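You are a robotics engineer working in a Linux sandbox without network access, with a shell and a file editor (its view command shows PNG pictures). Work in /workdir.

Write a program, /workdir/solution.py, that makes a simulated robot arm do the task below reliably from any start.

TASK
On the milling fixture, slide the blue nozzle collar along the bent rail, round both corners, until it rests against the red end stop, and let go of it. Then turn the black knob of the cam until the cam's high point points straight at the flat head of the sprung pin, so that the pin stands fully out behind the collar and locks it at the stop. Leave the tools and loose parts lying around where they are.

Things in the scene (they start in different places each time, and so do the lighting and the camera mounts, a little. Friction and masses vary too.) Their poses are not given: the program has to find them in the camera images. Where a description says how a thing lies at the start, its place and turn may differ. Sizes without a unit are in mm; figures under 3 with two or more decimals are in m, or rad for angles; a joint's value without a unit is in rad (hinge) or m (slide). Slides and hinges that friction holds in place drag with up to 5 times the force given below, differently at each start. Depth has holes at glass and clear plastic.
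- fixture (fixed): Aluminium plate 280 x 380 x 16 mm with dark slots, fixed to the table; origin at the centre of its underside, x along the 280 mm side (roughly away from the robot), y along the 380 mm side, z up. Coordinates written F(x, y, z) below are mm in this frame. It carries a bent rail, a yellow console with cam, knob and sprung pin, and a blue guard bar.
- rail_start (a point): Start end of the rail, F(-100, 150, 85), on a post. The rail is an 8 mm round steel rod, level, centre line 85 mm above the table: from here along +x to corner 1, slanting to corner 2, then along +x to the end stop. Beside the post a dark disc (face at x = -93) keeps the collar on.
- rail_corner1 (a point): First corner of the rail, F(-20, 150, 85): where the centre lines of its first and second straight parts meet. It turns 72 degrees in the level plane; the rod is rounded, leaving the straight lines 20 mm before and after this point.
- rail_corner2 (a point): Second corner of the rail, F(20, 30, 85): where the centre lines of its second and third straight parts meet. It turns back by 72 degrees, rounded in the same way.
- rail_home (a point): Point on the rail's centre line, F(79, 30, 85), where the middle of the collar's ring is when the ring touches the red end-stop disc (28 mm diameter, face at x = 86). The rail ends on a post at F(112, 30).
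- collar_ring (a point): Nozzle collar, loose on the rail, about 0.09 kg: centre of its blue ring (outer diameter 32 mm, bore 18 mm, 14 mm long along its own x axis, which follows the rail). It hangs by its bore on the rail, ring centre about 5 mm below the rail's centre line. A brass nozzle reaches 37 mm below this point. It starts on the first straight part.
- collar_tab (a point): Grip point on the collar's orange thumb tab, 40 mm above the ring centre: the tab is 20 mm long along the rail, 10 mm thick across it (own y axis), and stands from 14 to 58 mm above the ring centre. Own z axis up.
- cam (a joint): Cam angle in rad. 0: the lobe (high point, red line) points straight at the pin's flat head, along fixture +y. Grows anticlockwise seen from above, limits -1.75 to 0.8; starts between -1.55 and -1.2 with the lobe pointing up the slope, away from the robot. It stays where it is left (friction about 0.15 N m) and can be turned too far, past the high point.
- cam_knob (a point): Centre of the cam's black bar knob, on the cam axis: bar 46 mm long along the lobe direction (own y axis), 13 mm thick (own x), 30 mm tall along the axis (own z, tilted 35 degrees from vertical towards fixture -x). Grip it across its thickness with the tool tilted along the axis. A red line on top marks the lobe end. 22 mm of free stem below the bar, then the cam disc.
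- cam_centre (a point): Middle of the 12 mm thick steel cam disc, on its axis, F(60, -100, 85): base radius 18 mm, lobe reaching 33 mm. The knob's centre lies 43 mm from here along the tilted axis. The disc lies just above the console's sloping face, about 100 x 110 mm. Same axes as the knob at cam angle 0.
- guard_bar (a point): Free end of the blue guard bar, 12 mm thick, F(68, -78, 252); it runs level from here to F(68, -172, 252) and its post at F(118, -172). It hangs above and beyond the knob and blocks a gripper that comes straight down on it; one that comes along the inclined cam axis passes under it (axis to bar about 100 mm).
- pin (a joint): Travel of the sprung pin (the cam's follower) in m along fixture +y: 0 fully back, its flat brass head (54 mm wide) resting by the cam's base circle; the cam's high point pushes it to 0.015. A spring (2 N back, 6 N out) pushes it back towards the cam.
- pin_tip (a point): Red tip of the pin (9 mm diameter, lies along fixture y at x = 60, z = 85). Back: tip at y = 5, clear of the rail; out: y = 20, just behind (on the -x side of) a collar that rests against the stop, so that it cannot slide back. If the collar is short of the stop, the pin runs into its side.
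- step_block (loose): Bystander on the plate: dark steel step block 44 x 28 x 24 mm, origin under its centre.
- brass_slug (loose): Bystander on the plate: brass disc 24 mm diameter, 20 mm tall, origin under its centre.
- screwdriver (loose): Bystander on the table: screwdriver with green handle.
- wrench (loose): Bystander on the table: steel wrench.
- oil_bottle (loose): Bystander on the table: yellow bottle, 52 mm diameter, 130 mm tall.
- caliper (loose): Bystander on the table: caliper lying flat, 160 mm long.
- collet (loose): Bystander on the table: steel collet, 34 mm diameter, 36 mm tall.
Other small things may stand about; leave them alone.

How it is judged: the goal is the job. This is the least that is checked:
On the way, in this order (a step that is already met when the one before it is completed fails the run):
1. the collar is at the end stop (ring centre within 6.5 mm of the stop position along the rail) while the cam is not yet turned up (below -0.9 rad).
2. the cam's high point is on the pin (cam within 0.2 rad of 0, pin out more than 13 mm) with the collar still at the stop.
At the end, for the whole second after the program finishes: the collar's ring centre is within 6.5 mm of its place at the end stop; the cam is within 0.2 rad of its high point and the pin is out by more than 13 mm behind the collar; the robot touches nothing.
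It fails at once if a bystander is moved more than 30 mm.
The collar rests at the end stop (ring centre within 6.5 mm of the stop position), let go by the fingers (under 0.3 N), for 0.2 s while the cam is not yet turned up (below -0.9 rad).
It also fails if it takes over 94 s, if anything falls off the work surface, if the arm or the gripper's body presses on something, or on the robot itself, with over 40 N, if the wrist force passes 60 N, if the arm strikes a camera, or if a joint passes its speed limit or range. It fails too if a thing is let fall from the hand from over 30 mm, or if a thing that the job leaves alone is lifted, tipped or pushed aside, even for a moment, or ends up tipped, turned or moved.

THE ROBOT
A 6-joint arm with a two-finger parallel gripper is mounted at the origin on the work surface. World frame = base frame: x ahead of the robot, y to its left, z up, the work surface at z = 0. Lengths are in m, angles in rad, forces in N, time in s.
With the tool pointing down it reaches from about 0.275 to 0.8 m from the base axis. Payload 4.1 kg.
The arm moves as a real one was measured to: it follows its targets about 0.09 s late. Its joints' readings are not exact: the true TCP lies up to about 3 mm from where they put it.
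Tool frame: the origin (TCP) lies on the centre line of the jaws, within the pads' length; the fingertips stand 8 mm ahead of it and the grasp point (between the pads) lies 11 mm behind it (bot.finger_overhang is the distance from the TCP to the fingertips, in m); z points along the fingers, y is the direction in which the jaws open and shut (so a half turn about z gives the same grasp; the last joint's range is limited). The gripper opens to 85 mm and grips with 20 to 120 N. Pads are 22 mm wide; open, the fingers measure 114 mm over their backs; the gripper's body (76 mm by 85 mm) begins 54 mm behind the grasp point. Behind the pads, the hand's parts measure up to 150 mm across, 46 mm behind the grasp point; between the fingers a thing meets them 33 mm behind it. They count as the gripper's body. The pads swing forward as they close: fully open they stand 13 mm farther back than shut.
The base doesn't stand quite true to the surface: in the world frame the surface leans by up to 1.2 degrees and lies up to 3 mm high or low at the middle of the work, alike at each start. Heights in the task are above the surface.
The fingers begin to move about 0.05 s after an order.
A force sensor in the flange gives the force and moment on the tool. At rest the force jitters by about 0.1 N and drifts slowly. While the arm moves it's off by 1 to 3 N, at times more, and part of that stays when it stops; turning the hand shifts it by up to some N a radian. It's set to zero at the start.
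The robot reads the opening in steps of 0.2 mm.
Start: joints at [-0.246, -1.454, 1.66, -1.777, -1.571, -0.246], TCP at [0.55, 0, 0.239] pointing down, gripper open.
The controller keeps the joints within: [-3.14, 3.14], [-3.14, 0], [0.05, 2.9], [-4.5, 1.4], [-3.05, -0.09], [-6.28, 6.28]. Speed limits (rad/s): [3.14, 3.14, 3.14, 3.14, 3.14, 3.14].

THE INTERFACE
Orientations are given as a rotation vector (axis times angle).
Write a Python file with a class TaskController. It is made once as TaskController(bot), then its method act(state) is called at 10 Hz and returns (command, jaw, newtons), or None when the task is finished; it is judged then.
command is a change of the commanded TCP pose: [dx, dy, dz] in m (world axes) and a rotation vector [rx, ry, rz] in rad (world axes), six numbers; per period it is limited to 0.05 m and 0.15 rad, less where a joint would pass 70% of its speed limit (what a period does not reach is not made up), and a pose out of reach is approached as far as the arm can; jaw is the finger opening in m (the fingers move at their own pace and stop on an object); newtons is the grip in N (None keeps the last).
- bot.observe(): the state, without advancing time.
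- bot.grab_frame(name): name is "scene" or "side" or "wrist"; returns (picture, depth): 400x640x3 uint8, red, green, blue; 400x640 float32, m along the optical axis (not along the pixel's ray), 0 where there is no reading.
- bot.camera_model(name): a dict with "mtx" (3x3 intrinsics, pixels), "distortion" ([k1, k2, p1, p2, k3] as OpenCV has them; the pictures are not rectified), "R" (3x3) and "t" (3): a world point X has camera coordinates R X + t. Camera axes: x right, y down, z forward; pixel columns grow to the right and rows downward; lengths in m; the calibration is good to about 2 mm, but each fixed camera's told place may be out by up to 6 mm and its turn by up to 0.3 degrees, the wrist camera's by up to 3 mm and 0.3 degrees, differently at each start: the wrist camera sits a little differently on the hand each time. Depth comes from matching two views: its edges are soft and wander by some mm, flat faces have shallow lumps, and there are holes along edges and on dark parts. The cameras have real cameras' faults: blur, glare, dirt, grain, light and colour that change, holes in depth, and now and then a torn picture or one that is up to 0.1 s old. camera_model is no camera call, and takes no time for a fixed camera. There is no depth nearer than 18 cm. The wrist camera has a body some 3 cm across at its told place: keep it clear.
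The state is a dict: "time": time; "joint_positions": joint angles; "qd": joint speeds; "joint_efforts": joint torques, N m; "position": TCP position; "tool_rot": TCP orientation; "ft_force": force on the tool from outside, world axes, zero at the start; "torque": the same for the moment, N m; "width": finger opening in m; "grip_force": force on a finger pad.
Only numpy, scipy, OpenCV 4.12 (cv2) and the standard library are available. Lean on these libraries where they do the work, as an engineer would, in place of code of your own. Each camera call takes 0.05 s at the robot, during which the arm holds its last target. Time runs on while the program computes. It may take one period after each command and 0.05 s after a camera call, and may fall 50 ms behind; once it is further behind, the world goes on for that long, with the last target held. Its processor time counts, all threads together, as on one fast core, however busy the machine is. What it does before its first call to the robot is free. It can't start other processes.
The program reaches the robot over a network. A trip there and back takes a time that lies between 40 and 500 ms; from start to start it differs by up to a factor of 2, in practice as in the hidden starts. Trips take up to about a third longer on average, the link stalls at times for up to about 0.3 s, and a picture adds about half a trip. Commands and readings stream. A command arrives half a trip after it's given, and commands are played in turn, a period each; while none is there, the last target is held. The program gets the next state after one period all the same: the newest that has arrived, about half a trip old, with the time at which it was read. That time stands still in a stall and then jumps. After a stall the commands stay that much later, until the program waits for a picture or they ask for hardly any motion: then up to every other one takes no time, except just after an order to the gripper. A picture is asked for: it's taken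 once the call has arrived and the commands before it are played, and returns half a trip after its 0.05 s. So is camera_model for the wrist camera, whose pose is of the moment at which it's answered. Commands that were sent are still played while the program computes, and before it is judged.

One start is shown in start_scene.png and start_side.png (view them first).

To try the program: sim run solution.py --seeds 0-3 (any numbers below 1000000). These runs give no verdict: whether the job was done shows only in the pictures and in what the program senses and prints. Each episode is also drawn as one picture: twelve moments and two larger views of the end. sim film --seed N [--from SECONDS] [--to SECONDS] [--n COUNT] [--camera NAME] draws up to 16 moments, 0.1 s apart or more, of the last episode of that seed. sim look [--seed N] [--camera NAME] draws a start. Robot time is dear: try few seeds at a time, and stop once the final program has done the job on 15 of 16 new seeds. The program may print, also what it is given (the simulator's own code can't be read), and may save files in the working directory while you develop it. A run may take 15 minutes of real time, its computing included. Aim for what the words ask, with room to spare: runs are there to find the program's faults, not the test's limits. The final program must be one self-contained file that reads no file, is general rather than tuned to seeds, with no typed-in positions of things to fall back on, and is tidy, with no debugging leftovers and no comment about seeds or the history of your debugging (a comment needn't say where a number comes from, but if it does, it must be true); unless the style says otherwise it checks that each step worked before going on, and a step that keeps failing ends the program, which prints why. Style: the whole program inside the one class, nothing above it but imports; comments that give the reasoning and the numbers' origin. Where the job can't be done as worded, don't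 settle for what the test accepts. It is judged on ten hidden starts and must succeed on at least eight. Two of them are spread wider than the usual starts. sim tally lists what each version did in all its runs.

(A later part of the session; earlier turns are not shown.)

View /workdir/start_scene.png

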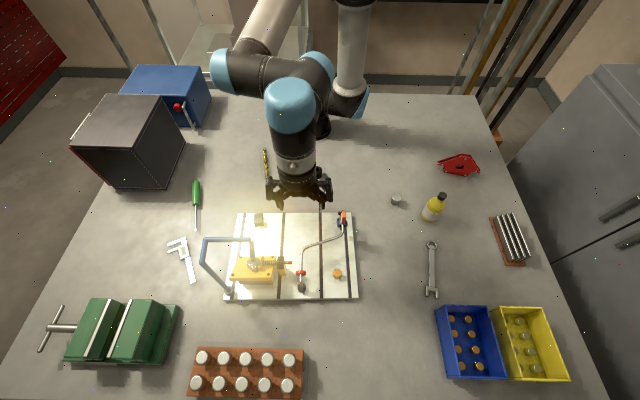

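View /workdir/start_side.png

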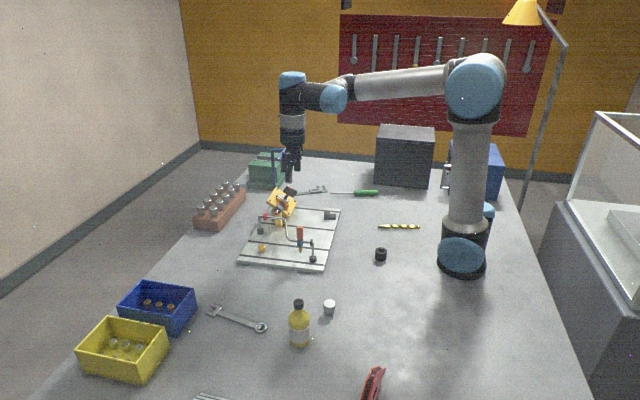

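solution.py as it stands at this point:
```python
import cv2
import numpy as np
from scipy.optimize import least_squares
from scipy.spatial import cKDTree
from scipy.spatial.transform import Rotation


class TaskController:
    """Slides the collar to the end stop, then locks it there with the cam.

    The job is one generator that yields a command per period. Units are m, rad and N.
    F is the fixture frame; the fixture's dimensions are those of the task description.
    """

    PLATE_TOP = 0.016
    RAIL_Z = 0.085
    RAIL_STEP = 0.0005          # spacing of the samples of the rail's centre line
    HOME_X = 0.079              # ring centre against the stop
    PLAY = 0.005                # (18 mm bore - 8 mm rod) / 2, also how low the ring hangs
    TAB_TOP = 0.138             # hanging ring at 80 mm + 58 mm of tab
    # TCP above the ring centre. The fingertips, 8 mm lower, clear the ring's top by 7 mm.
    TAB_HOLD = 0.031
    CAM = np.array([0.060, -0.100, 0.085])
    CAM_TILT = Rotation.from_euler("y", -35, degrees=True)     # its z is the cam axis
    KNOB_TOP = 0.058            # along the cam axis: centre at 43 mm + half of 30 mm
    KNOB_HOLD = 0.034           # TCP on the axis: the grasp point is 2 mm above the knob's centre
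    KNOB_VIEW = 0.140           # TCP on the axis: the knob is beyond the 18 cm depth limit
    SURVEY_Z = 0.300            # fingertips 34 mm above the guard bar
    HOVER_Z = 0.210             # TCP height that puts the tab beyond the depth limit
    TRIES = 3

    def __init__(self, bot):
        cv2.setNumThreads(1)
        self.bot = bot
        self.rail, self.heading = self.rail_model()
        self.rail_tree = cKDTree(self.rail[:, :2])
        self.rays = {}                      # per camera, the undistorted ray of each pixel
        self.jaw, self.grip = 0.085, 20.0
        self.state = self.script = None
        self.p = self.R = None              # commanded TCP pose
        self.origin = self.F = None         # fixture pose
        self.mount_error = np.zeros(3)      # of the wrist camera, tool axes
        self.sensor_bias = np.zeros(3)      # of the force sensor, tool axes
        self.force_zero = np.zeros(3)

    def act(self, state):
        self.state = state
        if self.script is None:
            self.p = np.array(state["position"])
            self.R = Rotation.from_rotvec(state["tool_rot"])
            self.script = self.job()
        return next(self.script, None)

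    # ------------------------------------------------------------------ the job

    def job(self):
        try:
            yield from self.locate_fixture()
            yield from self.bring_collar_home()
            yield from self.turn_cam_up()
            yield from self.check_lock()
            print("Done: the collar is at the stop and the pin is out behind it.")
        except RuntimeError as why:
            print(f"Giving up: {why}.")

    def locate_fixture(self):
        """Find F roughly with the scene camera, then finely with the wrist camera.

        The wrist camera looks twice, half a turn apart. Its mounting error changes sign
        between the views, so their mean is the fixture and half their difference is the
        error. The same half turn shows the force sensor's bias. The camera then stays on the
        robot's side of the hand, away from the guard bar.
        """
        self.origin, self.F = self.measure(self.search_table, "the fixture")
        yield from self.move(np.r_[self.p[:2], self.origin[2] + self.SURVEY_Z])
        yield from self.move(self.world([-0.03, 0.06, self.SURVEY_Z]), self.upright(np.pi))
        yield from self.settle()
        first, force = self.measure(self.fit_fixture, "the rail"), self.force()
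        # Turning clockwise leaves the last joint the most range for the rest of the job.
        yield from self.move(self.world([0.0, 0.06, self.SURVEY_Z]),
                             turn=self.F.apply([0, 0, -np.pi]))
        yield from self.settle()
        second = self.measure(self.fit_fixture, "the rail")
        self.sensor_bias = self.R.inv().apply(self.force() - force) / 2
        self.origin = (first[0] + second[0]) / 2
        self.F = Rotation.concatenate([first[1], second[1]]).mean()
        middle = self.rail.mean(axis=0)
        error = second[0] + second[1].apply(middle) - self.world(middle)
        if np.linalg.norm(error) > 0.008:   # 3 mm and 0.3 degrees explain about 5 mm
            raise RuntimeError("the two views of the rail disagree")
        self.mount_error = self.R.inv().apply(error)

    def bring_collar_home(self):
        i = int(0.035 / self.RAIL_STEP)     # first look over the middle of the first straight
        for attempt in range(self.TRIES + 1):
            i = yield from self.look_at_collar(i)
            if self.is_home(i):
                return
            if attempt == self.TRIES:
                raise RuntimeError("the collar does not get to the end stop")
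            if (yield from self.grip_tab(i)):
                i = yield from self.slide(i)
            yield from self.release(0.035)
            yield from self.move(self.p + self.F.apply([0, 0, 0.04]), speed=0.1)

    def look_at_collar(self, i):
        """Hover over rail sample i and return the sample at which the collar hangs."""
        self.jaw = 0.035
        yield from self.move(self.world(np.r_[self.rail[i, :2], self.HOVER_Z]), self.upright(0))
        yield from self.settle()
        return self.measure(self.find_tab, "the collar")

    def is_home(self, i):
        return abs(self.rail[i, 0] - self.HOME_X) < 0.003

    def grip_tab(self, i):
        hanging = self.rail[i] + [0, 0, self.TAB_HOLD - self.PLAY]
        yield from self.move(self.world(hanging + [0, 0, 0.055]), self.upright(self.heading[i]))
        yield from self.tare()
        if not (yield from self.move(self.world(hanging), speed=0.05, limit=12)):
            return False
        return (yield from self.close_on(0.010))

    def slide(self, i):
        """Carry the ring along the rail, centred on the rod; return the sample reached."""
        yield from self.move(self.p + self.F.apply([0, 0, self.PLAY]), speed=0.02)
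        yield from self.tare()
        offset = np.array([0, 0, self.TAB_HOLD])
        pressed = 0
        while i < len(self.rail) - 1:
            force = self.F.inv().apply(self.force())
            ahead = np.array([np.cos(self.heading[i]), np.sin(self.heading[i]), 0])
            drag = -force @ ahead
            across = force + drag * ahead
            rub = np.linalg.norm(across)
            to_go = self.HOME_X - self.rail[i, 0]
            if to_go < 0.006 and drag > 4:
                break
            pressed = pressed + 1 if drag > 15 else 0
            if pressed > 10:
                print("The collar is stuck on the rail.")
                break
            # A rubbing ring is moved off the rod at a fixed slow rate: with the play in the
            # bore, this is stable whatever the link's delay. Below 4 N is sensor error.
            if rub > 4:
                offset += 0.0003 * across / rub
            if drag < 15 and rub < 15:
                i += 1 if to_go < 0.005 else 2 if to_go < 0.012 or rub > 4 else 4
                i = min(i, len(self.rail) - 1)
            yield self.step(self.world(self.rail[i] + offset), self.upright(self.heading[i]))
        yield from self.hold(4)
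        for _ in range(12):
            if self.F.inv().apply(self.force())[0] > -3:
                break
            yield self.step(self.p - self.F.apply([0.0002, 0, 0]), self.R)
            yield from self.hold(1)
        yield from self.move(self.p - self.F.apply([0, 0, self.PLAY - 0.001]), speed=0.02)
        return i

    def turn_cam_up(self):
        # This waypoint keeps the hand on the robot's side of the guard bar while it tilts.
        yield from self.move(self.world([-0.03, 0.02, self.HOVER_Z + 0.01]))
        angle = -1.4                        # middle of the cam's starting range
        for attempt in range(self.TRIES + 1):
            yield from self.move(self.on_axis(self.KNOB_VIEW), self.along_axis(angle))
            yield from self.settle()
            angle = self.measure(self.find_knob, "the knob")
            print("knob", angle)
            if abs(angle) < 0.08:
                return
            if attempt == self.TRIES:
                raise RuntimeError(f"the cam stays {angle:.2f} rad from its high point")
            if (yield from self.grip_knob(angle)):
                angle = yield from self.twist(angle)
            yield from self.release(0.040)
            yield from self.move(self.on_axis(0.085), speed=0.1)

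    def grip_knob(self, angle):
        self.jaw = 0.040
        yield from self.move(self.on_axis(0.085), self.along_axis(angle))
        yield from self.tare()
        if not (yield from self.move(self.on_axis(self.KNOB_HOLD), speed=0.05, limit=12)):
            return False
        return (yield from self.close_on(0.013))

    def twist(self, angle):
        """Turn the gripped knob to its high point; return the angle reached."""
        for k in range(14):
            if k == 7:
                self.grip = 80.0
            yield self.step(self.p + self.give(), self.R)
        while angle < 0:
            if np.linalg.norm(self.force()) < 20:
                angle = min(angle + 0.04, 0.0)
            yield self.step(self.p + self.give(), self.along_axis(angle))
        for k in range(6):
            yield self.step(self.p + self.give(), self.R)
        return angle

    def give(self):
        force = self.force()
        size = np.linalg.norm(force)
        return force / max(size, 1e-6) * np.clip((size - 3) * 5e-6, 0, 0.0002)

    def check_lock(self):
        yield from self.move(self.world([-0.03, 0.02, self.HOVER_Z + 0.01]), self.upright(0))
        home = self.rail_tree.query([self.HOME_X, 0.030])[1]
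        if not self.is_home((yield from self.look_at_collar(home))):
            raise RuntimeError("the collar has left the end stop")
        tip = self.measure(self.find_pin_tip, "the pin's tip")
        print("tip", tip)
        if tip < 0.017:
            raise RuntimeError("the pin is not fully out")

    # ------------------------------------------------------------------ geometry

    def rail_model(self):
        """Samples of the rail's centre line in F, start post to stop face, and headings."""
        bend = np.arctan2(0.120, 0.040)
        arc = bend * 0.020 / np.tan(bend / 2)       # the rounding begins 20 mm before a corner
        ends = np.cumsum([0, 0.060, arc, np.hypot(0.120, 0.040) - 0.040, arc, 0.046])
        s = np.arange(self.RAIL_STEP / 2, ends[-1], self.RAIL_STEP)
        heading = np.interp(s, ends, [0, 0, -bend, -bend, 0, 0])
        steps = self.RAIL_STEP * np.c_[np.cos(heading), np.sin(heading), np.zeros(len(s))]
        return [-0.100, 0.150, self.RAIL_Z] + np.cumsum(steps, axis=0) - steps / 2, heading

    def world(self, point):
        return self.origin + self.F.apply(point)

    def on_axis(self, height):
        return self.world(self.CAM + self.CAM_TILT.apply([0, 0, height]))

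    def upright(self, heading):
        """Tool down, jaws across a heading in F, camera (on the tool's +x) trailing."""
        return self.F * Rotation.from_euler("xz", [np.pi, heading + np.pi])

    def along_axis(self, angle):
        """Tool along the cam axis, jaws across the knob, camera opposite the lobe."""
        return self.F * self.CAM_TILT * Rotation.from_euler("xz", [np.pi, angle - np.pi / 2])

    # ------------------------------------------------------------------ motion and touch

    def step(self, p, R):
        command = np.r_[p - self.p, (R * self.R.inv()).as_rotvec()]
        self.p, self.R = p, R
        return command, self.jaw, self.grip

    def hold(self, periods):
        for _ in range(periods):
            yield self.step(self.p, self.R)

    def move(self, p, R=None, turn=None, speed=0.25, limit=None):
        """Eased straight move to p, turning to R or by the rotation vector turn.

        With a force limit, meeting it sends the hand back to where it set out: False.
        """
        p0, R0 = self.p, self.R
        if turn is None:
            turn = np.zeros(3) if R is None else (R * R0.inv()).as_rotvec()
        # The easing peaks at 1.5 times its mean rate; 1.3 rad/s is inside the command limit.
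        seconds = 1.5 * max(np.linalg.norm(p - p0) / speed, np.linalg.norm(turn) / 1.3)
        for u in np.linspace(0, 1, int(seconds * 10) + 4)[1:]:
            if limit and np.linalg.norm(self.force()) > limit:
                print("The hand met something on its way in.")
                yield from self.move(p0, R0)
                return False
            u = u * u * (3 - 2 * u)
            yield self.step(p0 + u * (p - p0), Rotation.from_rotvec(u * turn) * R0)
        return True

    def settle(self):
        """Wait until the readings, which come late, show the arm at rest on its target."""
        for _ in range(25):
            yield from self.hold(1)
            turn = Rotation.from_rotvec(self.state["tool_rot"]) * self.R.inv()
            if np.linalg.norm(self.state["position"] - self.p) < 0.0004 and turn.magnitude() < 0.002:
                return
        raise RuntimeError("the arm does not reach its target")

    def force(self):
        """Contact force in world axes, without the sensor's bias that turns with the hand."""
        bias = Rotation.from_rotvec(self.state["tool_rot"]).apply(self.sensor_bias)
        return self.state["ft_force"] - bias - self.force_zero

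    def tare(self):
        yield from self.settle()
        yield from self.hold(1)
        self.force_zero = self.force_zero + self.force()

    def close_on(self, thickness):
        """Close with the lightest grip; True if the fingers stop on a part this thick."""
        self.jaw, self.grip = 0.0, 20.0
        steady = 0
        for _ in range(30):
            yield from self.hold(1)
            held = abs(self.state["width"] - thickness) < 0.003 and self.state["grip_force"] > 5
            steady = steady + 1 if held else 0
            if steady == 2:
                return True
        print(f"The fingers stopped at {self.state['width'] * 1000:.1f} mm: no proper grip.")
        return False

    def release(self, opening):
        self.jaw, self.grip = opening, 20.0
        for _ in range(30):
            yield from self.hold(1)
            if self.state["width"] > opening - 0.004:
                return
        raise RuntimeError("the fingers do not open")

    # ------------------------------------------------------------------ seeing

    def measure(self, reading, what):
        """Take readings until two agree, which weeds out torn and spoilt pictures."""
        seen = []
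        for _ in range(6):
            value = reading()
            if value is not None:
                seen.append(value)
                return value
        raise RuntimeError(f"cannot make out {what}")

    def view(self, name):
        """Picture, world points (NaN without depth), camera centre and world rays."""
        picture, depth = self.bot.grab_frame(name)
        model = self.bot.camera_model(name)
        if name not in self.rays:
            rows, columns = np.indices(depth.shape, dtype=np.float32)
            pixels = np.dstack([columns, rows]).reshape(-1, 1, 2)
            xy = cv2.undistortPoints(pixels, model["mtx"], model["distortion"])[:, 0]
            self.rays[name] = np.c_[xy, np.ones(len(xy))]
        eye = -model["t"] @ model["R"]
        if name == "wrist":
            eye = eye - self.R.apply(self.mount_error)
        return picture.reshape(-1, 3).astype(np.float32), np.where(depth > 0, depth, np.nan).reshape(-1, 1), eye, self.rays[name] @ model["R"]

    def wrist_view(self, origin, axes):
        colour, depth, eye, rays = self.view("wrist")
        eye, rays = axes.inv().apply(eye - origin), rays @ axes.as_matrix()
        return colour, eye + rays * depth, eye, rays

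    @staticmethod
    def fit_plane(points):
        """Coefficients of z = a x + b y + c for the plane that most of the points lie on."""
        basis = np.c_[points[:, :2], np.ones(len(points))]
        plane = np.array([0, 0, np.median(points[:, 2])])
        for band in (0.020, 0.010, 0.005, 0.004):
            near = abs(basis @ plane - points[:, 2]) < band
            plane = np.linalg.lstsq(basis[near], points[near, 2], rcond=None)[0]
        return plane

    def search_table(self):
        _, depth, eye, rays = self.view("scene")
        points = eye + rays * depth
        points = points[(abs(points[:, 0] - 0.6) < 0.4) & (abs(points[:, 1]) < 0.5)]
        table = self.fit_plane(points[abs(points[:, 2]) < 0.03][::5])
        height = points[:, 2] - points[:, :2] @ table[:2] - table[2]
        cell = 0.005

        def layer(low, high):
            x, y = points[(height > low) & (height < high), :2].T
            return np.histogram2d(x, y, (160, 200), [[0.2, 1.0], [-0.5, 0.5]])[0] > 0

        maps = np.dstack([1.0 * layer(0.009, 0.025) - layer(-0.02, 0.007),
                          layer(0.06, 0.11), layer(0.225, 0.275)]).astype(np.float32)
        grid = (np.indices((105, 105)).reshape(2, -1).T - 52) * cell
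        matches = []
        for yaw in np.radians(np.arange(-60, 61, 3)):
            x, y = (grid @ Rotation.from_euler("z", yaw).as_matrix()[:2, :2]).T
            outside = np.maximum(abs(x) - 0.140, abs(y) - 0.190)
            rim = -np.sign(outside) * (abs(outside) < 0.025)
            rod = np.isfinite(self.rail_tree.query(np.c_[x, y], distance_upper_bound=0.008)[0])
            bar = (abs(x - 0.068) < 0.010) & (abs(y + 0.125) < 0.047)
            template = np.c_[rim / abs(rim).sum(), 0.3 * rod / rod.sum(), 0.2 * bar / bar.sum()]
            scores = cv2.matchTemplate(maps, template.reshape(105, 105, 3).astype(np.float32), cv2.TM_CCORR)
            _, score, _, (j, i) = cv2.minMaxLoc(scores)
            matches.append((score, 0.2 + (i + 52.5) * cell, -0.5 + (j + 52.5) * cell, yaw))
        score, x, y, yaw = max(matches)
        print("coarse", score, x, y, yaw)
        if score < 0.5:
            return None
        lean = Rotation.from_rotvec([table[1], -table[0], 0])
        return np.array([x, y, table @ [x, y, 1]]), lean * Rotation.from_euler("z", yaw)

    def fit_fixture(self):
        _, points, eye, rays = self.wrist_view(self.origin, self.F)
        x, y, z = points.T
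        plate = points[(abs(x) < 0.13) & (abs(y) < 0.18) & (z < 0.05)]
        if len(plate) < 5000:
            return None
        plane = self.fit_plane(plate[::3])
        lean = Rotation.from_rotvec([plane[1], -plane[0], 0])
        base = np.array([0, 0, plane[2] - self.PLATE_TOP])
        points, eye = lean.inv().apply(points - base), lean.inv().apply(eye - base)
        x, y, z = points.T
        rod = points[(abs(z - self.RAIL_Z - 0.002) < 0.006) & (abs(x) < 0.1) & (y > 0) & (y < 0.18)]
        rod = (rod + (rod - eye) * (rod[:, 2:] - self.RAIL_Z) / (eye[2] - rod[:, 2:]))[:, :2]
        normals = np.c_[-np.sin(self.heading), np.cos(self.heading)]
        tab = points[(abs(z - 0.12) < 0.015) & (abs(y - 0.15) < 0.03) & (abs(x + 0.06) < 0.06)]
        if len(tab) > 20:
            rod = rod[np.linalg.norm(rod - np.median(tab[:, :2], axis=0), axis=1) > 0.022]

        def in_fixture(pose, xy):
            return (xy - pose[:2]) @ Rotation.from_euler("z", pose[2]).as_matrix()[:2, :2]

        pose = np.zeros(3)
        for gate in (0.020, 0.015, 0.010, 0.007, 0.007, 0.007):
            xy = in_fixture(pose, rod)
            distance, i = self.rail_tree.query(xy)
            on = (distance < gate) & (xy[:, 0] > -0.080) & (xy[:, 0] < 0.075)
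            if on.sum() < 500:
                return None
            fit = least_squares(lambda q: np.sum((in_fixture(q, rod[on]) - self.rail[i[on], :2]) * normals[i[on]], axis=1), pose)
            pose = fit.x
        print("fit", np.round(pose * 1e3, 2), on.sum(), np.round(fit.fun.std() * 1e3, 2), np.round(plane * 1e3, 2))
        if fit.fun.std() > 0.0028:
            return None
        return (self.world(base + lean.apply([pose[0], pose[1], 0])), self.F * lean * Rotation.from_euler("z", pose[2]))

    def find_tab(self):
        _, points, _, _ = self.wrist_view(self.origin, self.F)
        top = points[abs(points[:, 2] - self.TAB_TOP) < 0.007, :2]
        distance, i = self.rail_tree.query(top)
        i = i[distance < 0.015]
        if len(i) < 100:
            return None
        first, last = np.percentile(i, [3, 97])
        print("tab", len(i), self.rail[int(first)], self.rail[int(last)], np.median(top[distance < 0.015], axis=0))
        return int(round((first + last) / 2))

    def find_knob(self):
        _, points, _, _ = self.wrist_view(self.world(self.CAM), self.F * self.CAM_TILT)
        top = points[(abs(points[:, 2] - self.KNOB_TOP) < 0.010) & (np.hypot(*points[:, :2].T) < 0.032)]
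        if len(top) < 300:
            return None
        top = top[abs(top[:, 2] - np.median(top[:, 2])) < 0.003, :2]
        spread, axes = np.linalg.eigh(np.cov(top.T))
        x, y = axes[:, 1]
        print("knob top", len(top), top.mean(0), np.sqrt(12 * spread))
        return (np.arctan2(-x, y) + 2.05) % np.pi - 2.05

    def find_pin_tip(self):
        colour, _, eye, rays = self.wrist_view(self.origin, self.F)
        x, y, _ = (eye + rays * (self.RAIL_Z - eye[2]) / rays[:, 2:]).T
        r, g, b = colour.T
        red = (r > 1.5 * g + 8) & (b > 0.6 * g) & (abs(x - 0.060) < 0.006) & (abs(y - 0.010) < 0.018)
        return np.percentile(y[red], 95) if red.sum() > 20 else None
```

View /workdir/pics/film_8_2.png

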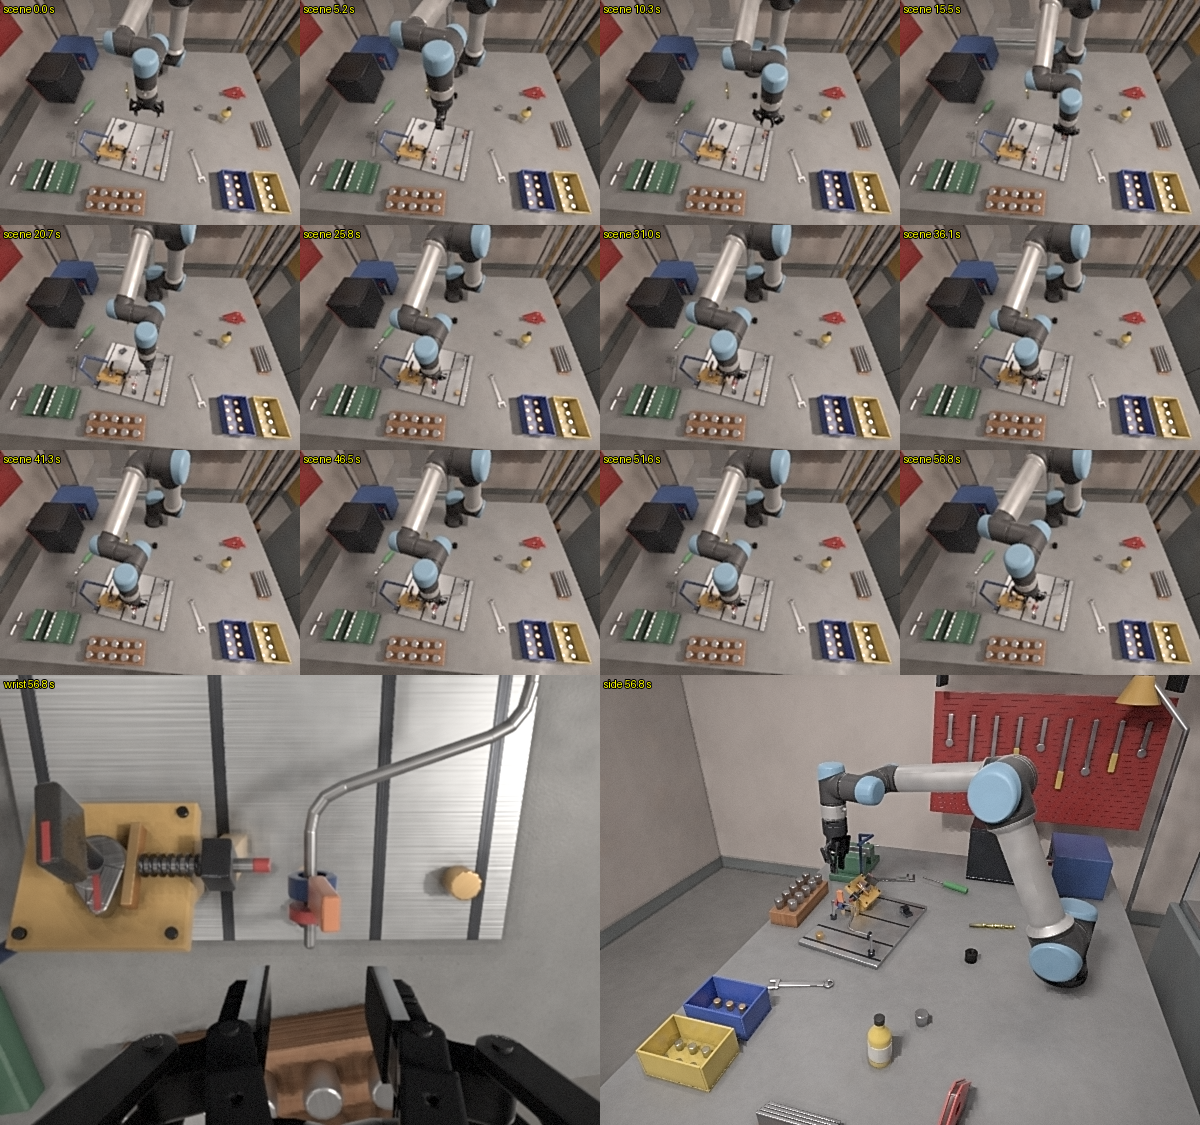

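```bash
cd /workdir; cat > dev/ed1.py <<'E'
import re
s=open('solution.py').read()
def rep(a,b):
    global s
    assert s.count(a)==1,a
    s=s.replace(a,b)
def body(name,new):
    global s
    m=re.search(r'    def %s\(.*?(?=\n    def |\n    @static|\n    # ---|\Z)'%name,s,re.S); s=s[:m.start()]+new.lstrip('\n')+s[m.end():]
rep('''    RAIL_STEP = 0.0005          # spacing''','''    RAIL_STEP = 0.00025         # spacing''')
rep('''    HOME_X = 0.079              # ring centre against the stop
''','''    # The tab is longer than the ring and, on a hanging collar, reaches below the top of the
    # stop disc. So the collar rests against the stop with its tab: face at 86 mm - 10 mm.
    REST_X = 0.076
''')
rep("return abs(self.rail[i, 0] - self.HOME_X) < 0.003","return self.rail[i, 0] > self.REST_X - 0.002")
rep("[self.HOME_X, 0.030]","[self.REST_X, 0.030]")
body('slide','''
    def slide(self, i):
        """Carry the collar to the stop and set it down; return the rail sample reached."""
        def lift(x):
            # The ring is centred on the rod for the corners. After them it is carried lower,
            # so that the tab meets the face of the stop disc and cannot ride onto its rim.
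            return np.interp(x, [0.040, 0.060], [self.PLAY, 0.002])

        yield from self.move(self.p + self.F.apply([0, 0, lift(self.rail[i, 0])]), speed=0.02)
        yield from self.tare()
        offset = np.array([0, 0, self.TAB_HOLD - self.PLAY])
        halted = 0
        while self.rail[i, 0] < self.REST_X + 0.006 and halted < 20:
            force = self.F.inv().apply(self.force())
            ahead = np.array([np.cos(self.heading[i]), np.sin(self.heading[i]), 0])
            drag = -force @ ahead
            across = force + drag * ahead
            rub = np.linalg.norm(across)
            to_go = self.REST_X - self.rail[i, 0]
            if to_go < 0.004 and drag > self.TOUCH:
                # The target has run on while this reading travelled: take it back to where
                # the hand was at the touch, which leaves the collar pressing only lightly.
                ahead = self.F.apply(ahead)
                yield self.step(self.p + ahead * (ahead @ (self.state["position"] - self.p)), self.R)
                yield from self.hold(3)
                break
            # A rubbing ring is moved off the rod at a fixed slow rate: with the play in the
            # bore, this is stable whatever the link's delay.
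            if rub > self.TOUCH:
                offset += 0.0003 * across / rub
            if max(drag, rub) > 12:
                halted += 1
            else:
                speed = 0.0025 if to_go < 0.002 else 0.010 if to_go < 0.010 or rub > self.TOUCH else 0.020
                i += round(0.1 * speed / self.RAIL_STEP)
            yield self.step(self.world(self.rail[i] + offset + [0, 0, lift(self.rail[i, 0])]),
                            self.upright(self.heading[i]))
        else:
            print("The collar did not meet the stop where it should.")
        yield from self.move(self.p - self.F.apply([0, 0, lift(self.rail[i, 0])]), speed=0.02)
        yield from self.hold(2)
        return i
''')
rep("    TRIES = 3\n","    TOUCH = 4.0                 # above the force sensor's 1 to 3 N of error in motion\n    TRIES = 3\n")
body('measure','''
    def measure(self, reading, tolerance, what):
        """Mean of the first two readings that agree, which weeds out spoilt pictures."""
        seen = []
        for _ in range(6):
            value = reading()
            if value is None:
                continue
            for other in seen:
                if np.all(abs(value - other) < tolerance):
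                    return (value + other) / 2
            seen.append(value)
        raise RuntimeError(f"cannot make out {what}")

    def measure_fixture(self, reading, shift, turn):
        pose = self.measure(reading, np.repeat([shift, turn], 3), "the fixture")
        return pose[:3], Rotation.from_rotvec(pose[3:])
''')
rep('self.measure(self.search_table, "the fixture")','self.measure_fixture(self.search_table, 0.012, 0.08)')
s=s.replace('self.measure(self.fit_fixture, "the rail")','self.measure_fixture(self.fit_fixture, 0.0012, 0.008)')
rep('''        return self.measure(self.find_tab, "the collar")''','''        return round(self.measure(self.find_tab, 0.0015 / self.RAIL_STEP, "the collar"))''')
rep('self.find_knob, "the knob"','self.find_knob, 0.04, "the knob"')
rep('''self.find_pin_tip, "the''','''self.find_pin_tip, 0.002, "the''')
rep('''return np.array([x, y, table @ [x, y, 1]]), lean * Rotation.from_euler("z", yaw)''','''return np.r_[x, y, table @ [x, y, 1], (lean * Rotation.from_euler("z", yaw)).as_rotvec()]''')
rep('''return (self.world(base + lean.apply([pose[0], pose[1], 0])), self.F * lean * Rotation.from_euler("z", pose[2]))''','''return np.r_[self.world(base + lean.apply([pose[0], pose[1], 0])), (self.F * lean * Rotation.from_euler("z", pose[2])).as_rotvec()]''')
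rep("return int(round((first + last) / 2))","return (first + last) / 2")
open('solution.py','w').write(s)
E
python3 dev/ed1.py; cat solution.py dev/wrap.py > dev/run.py; sim run dev/run.py --seeds 3-4
```

```text
seed 3: ran (57.6 s, 1.65 s of it while the program computed)
  peaks (forces smoothed over 0.04 s; joint_speed as a share of its limit): {'wrist_N': 17.3, 'joint_speed': 0.42}
  printed:
    coarse 0.8920117616653442 0.5275000000000001 0.0025000000000000577 0.0
    coarse 0.9117792844772339 0.5275000000000001 0.0025000000000000577 0.0
    fit [-3.5   0.42 46.87] 1580 1.91 [-8.6   4.62 19.08]
    fit [-3.91  0.55 44.05] 1712 1.93 [-8.49  4.88 19.06]
    fit [-3.75 -1.07 45.78] 1590 1.89 [-5.25 -2.07 19.74]
    fit [-3.95 -1.1  44.79] 1592 1.89 [-5.51 -1.82 19.73]
    tab 529 [-0.087125  0.15      0.085   ] [-0.069375  0.15      0.085   ] [-0.0792449   0.15070816]
    tab 525 [-0.087125  0.15      0.085   ] [-0.069125  0.15      0.085   ] [-0.07884717  0.15070547]
    tab 550 [0.06531542 0.02999983 0.085     ] [0.08356542 0.02999983 0.085     ] [0.07333264 0.03142282]
    tab 558 [0.06556542 0.02999983 0.085     ] [0.08356542 0.02999983 0.085     ] [0.07365934 0.03186265]
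    knob top 1179 [-0.00167447  0.00069564] [0.01133856 0.0456799 ]
    knob top 1063 [-0.00126771  0.00061004] [0.01162833 0.04385406]
    knob -1.453421528925371
    knob top 1216 [-0.00074844 -0.00096649] [0.01106577 0.04486891]
    knob top 1369 [-0.00087797 -0.00112866] [0.01125415 0.04432378]
    knob -0.010832159504231997
    tab 535 [0.06556542 0.02999983 0.085     ] [0.08381542 0.02999983 0.085     ] [0.07351996 0.03190229]
    tab 554 [0.06556542 0.02999983 0.085     ] [0.08381542 0.02999983 0.085     ] [0.07339463 0.0319244 ]
    tip 0.018618724786303265
    Done: the collar is at the stop and the pin is out behind it.
    /workdir/dev/logs/r_995774.pkl origin [0.524 0.002 0.001] yaw [0.011 0.009 0.045] mount [ 0.2 -0.5 -0. ] bias [ 1.9 -1.3  0.3]
seed 4: ran (59.25 s, 1.63 s of it while the program computed)
  peaks (forces smoothed over 0.04 s; joint_speed as a share of its limit): {'wrist_N': 10.8, 'joint_speed': 0.44}
  printed:
    coarse 1.0372003316879272 0.5925 -0.03249999999999997 -0.15707963267948966
    coarse 1.0379962921142578 0.5925 -0.03249999999999997 -0.15707963267948966
    fit [  1.62   2.78 -15.88] 1408 1.88 [-4.06 -0.24  4.8 ]
    fit [  1.77   2.39 -15.61] 1349 1.87 [-3.83 -0.47  4.79]
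    fit [  0.77   1.12 -15.44] 1157 1.71 [-0.85 -4.26  5.29]
    fit [  0.96   1.46 -13.01] 1246 1.8 [-0.67 -4.11  5.3 ]
    tab 534 [-0.069875  0.15      0.085   ] [-0.052375  0.15      0.085   ] [-0.0622729  0.1509395]
    tab 523 [-0.069375  0.15      0.085   ] [-0.052375  0.15      0.085   ] [-0.06218491  0.15094482]
    tab 566 [0.06656542 0.02999983 0.085     ] [0.08406542 0.02999983 0.085     ] [0.07430369 0.03186542]
    tab 551 [0.06656542 0.02999983 0.085     ] [0.08381542 0.02999983 0.085     ] [0.07420569 0.03146225]
    knob top 1381 [-0.00139044  0.00037115] [0.01144836 0.04392878]
    knob top 1122 [-0.00297487 -0.00032066] [0.0100664 0.0403629]
    knob -1.3645250833873792
    knob top 1285 [-0.00020561 -0.00341695] [0.01205333 0.04128565]
    knob top 1396 [-9.09862669e-06 -1.60507947e-03] [0.01163514 0.04369059]
    knob 0.0039441283914787295
    tab 550 [0.06631542 0.02999983 0.085     ] [0.08456542 0.02999983 0.085     ] [0.0744571  0.03191685]
    tab 551 [0.06631542 0.02999983 0.085     ] [0.08381542 0.02999983 0.085     ] [0.07435441 0.03192325]
    tip 0.019289222635924114
    Done: the collar is at the stop and the pin is out behind it.
    /workdir/dev/logs/r_fa90a3.pkl origin [ 0.594 -0.031 -0.002] yaw [ 0.01   0.011 -0.172] mount [ 0.6 -0.5 -0.1] bias [-4.4  2.9 -0.2]
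seed 3 drawn, picture: /workdir/pics/film_10_3.png
seed 4 drawn, picture: /workdir/pics/film_10_4.png
2 run
```

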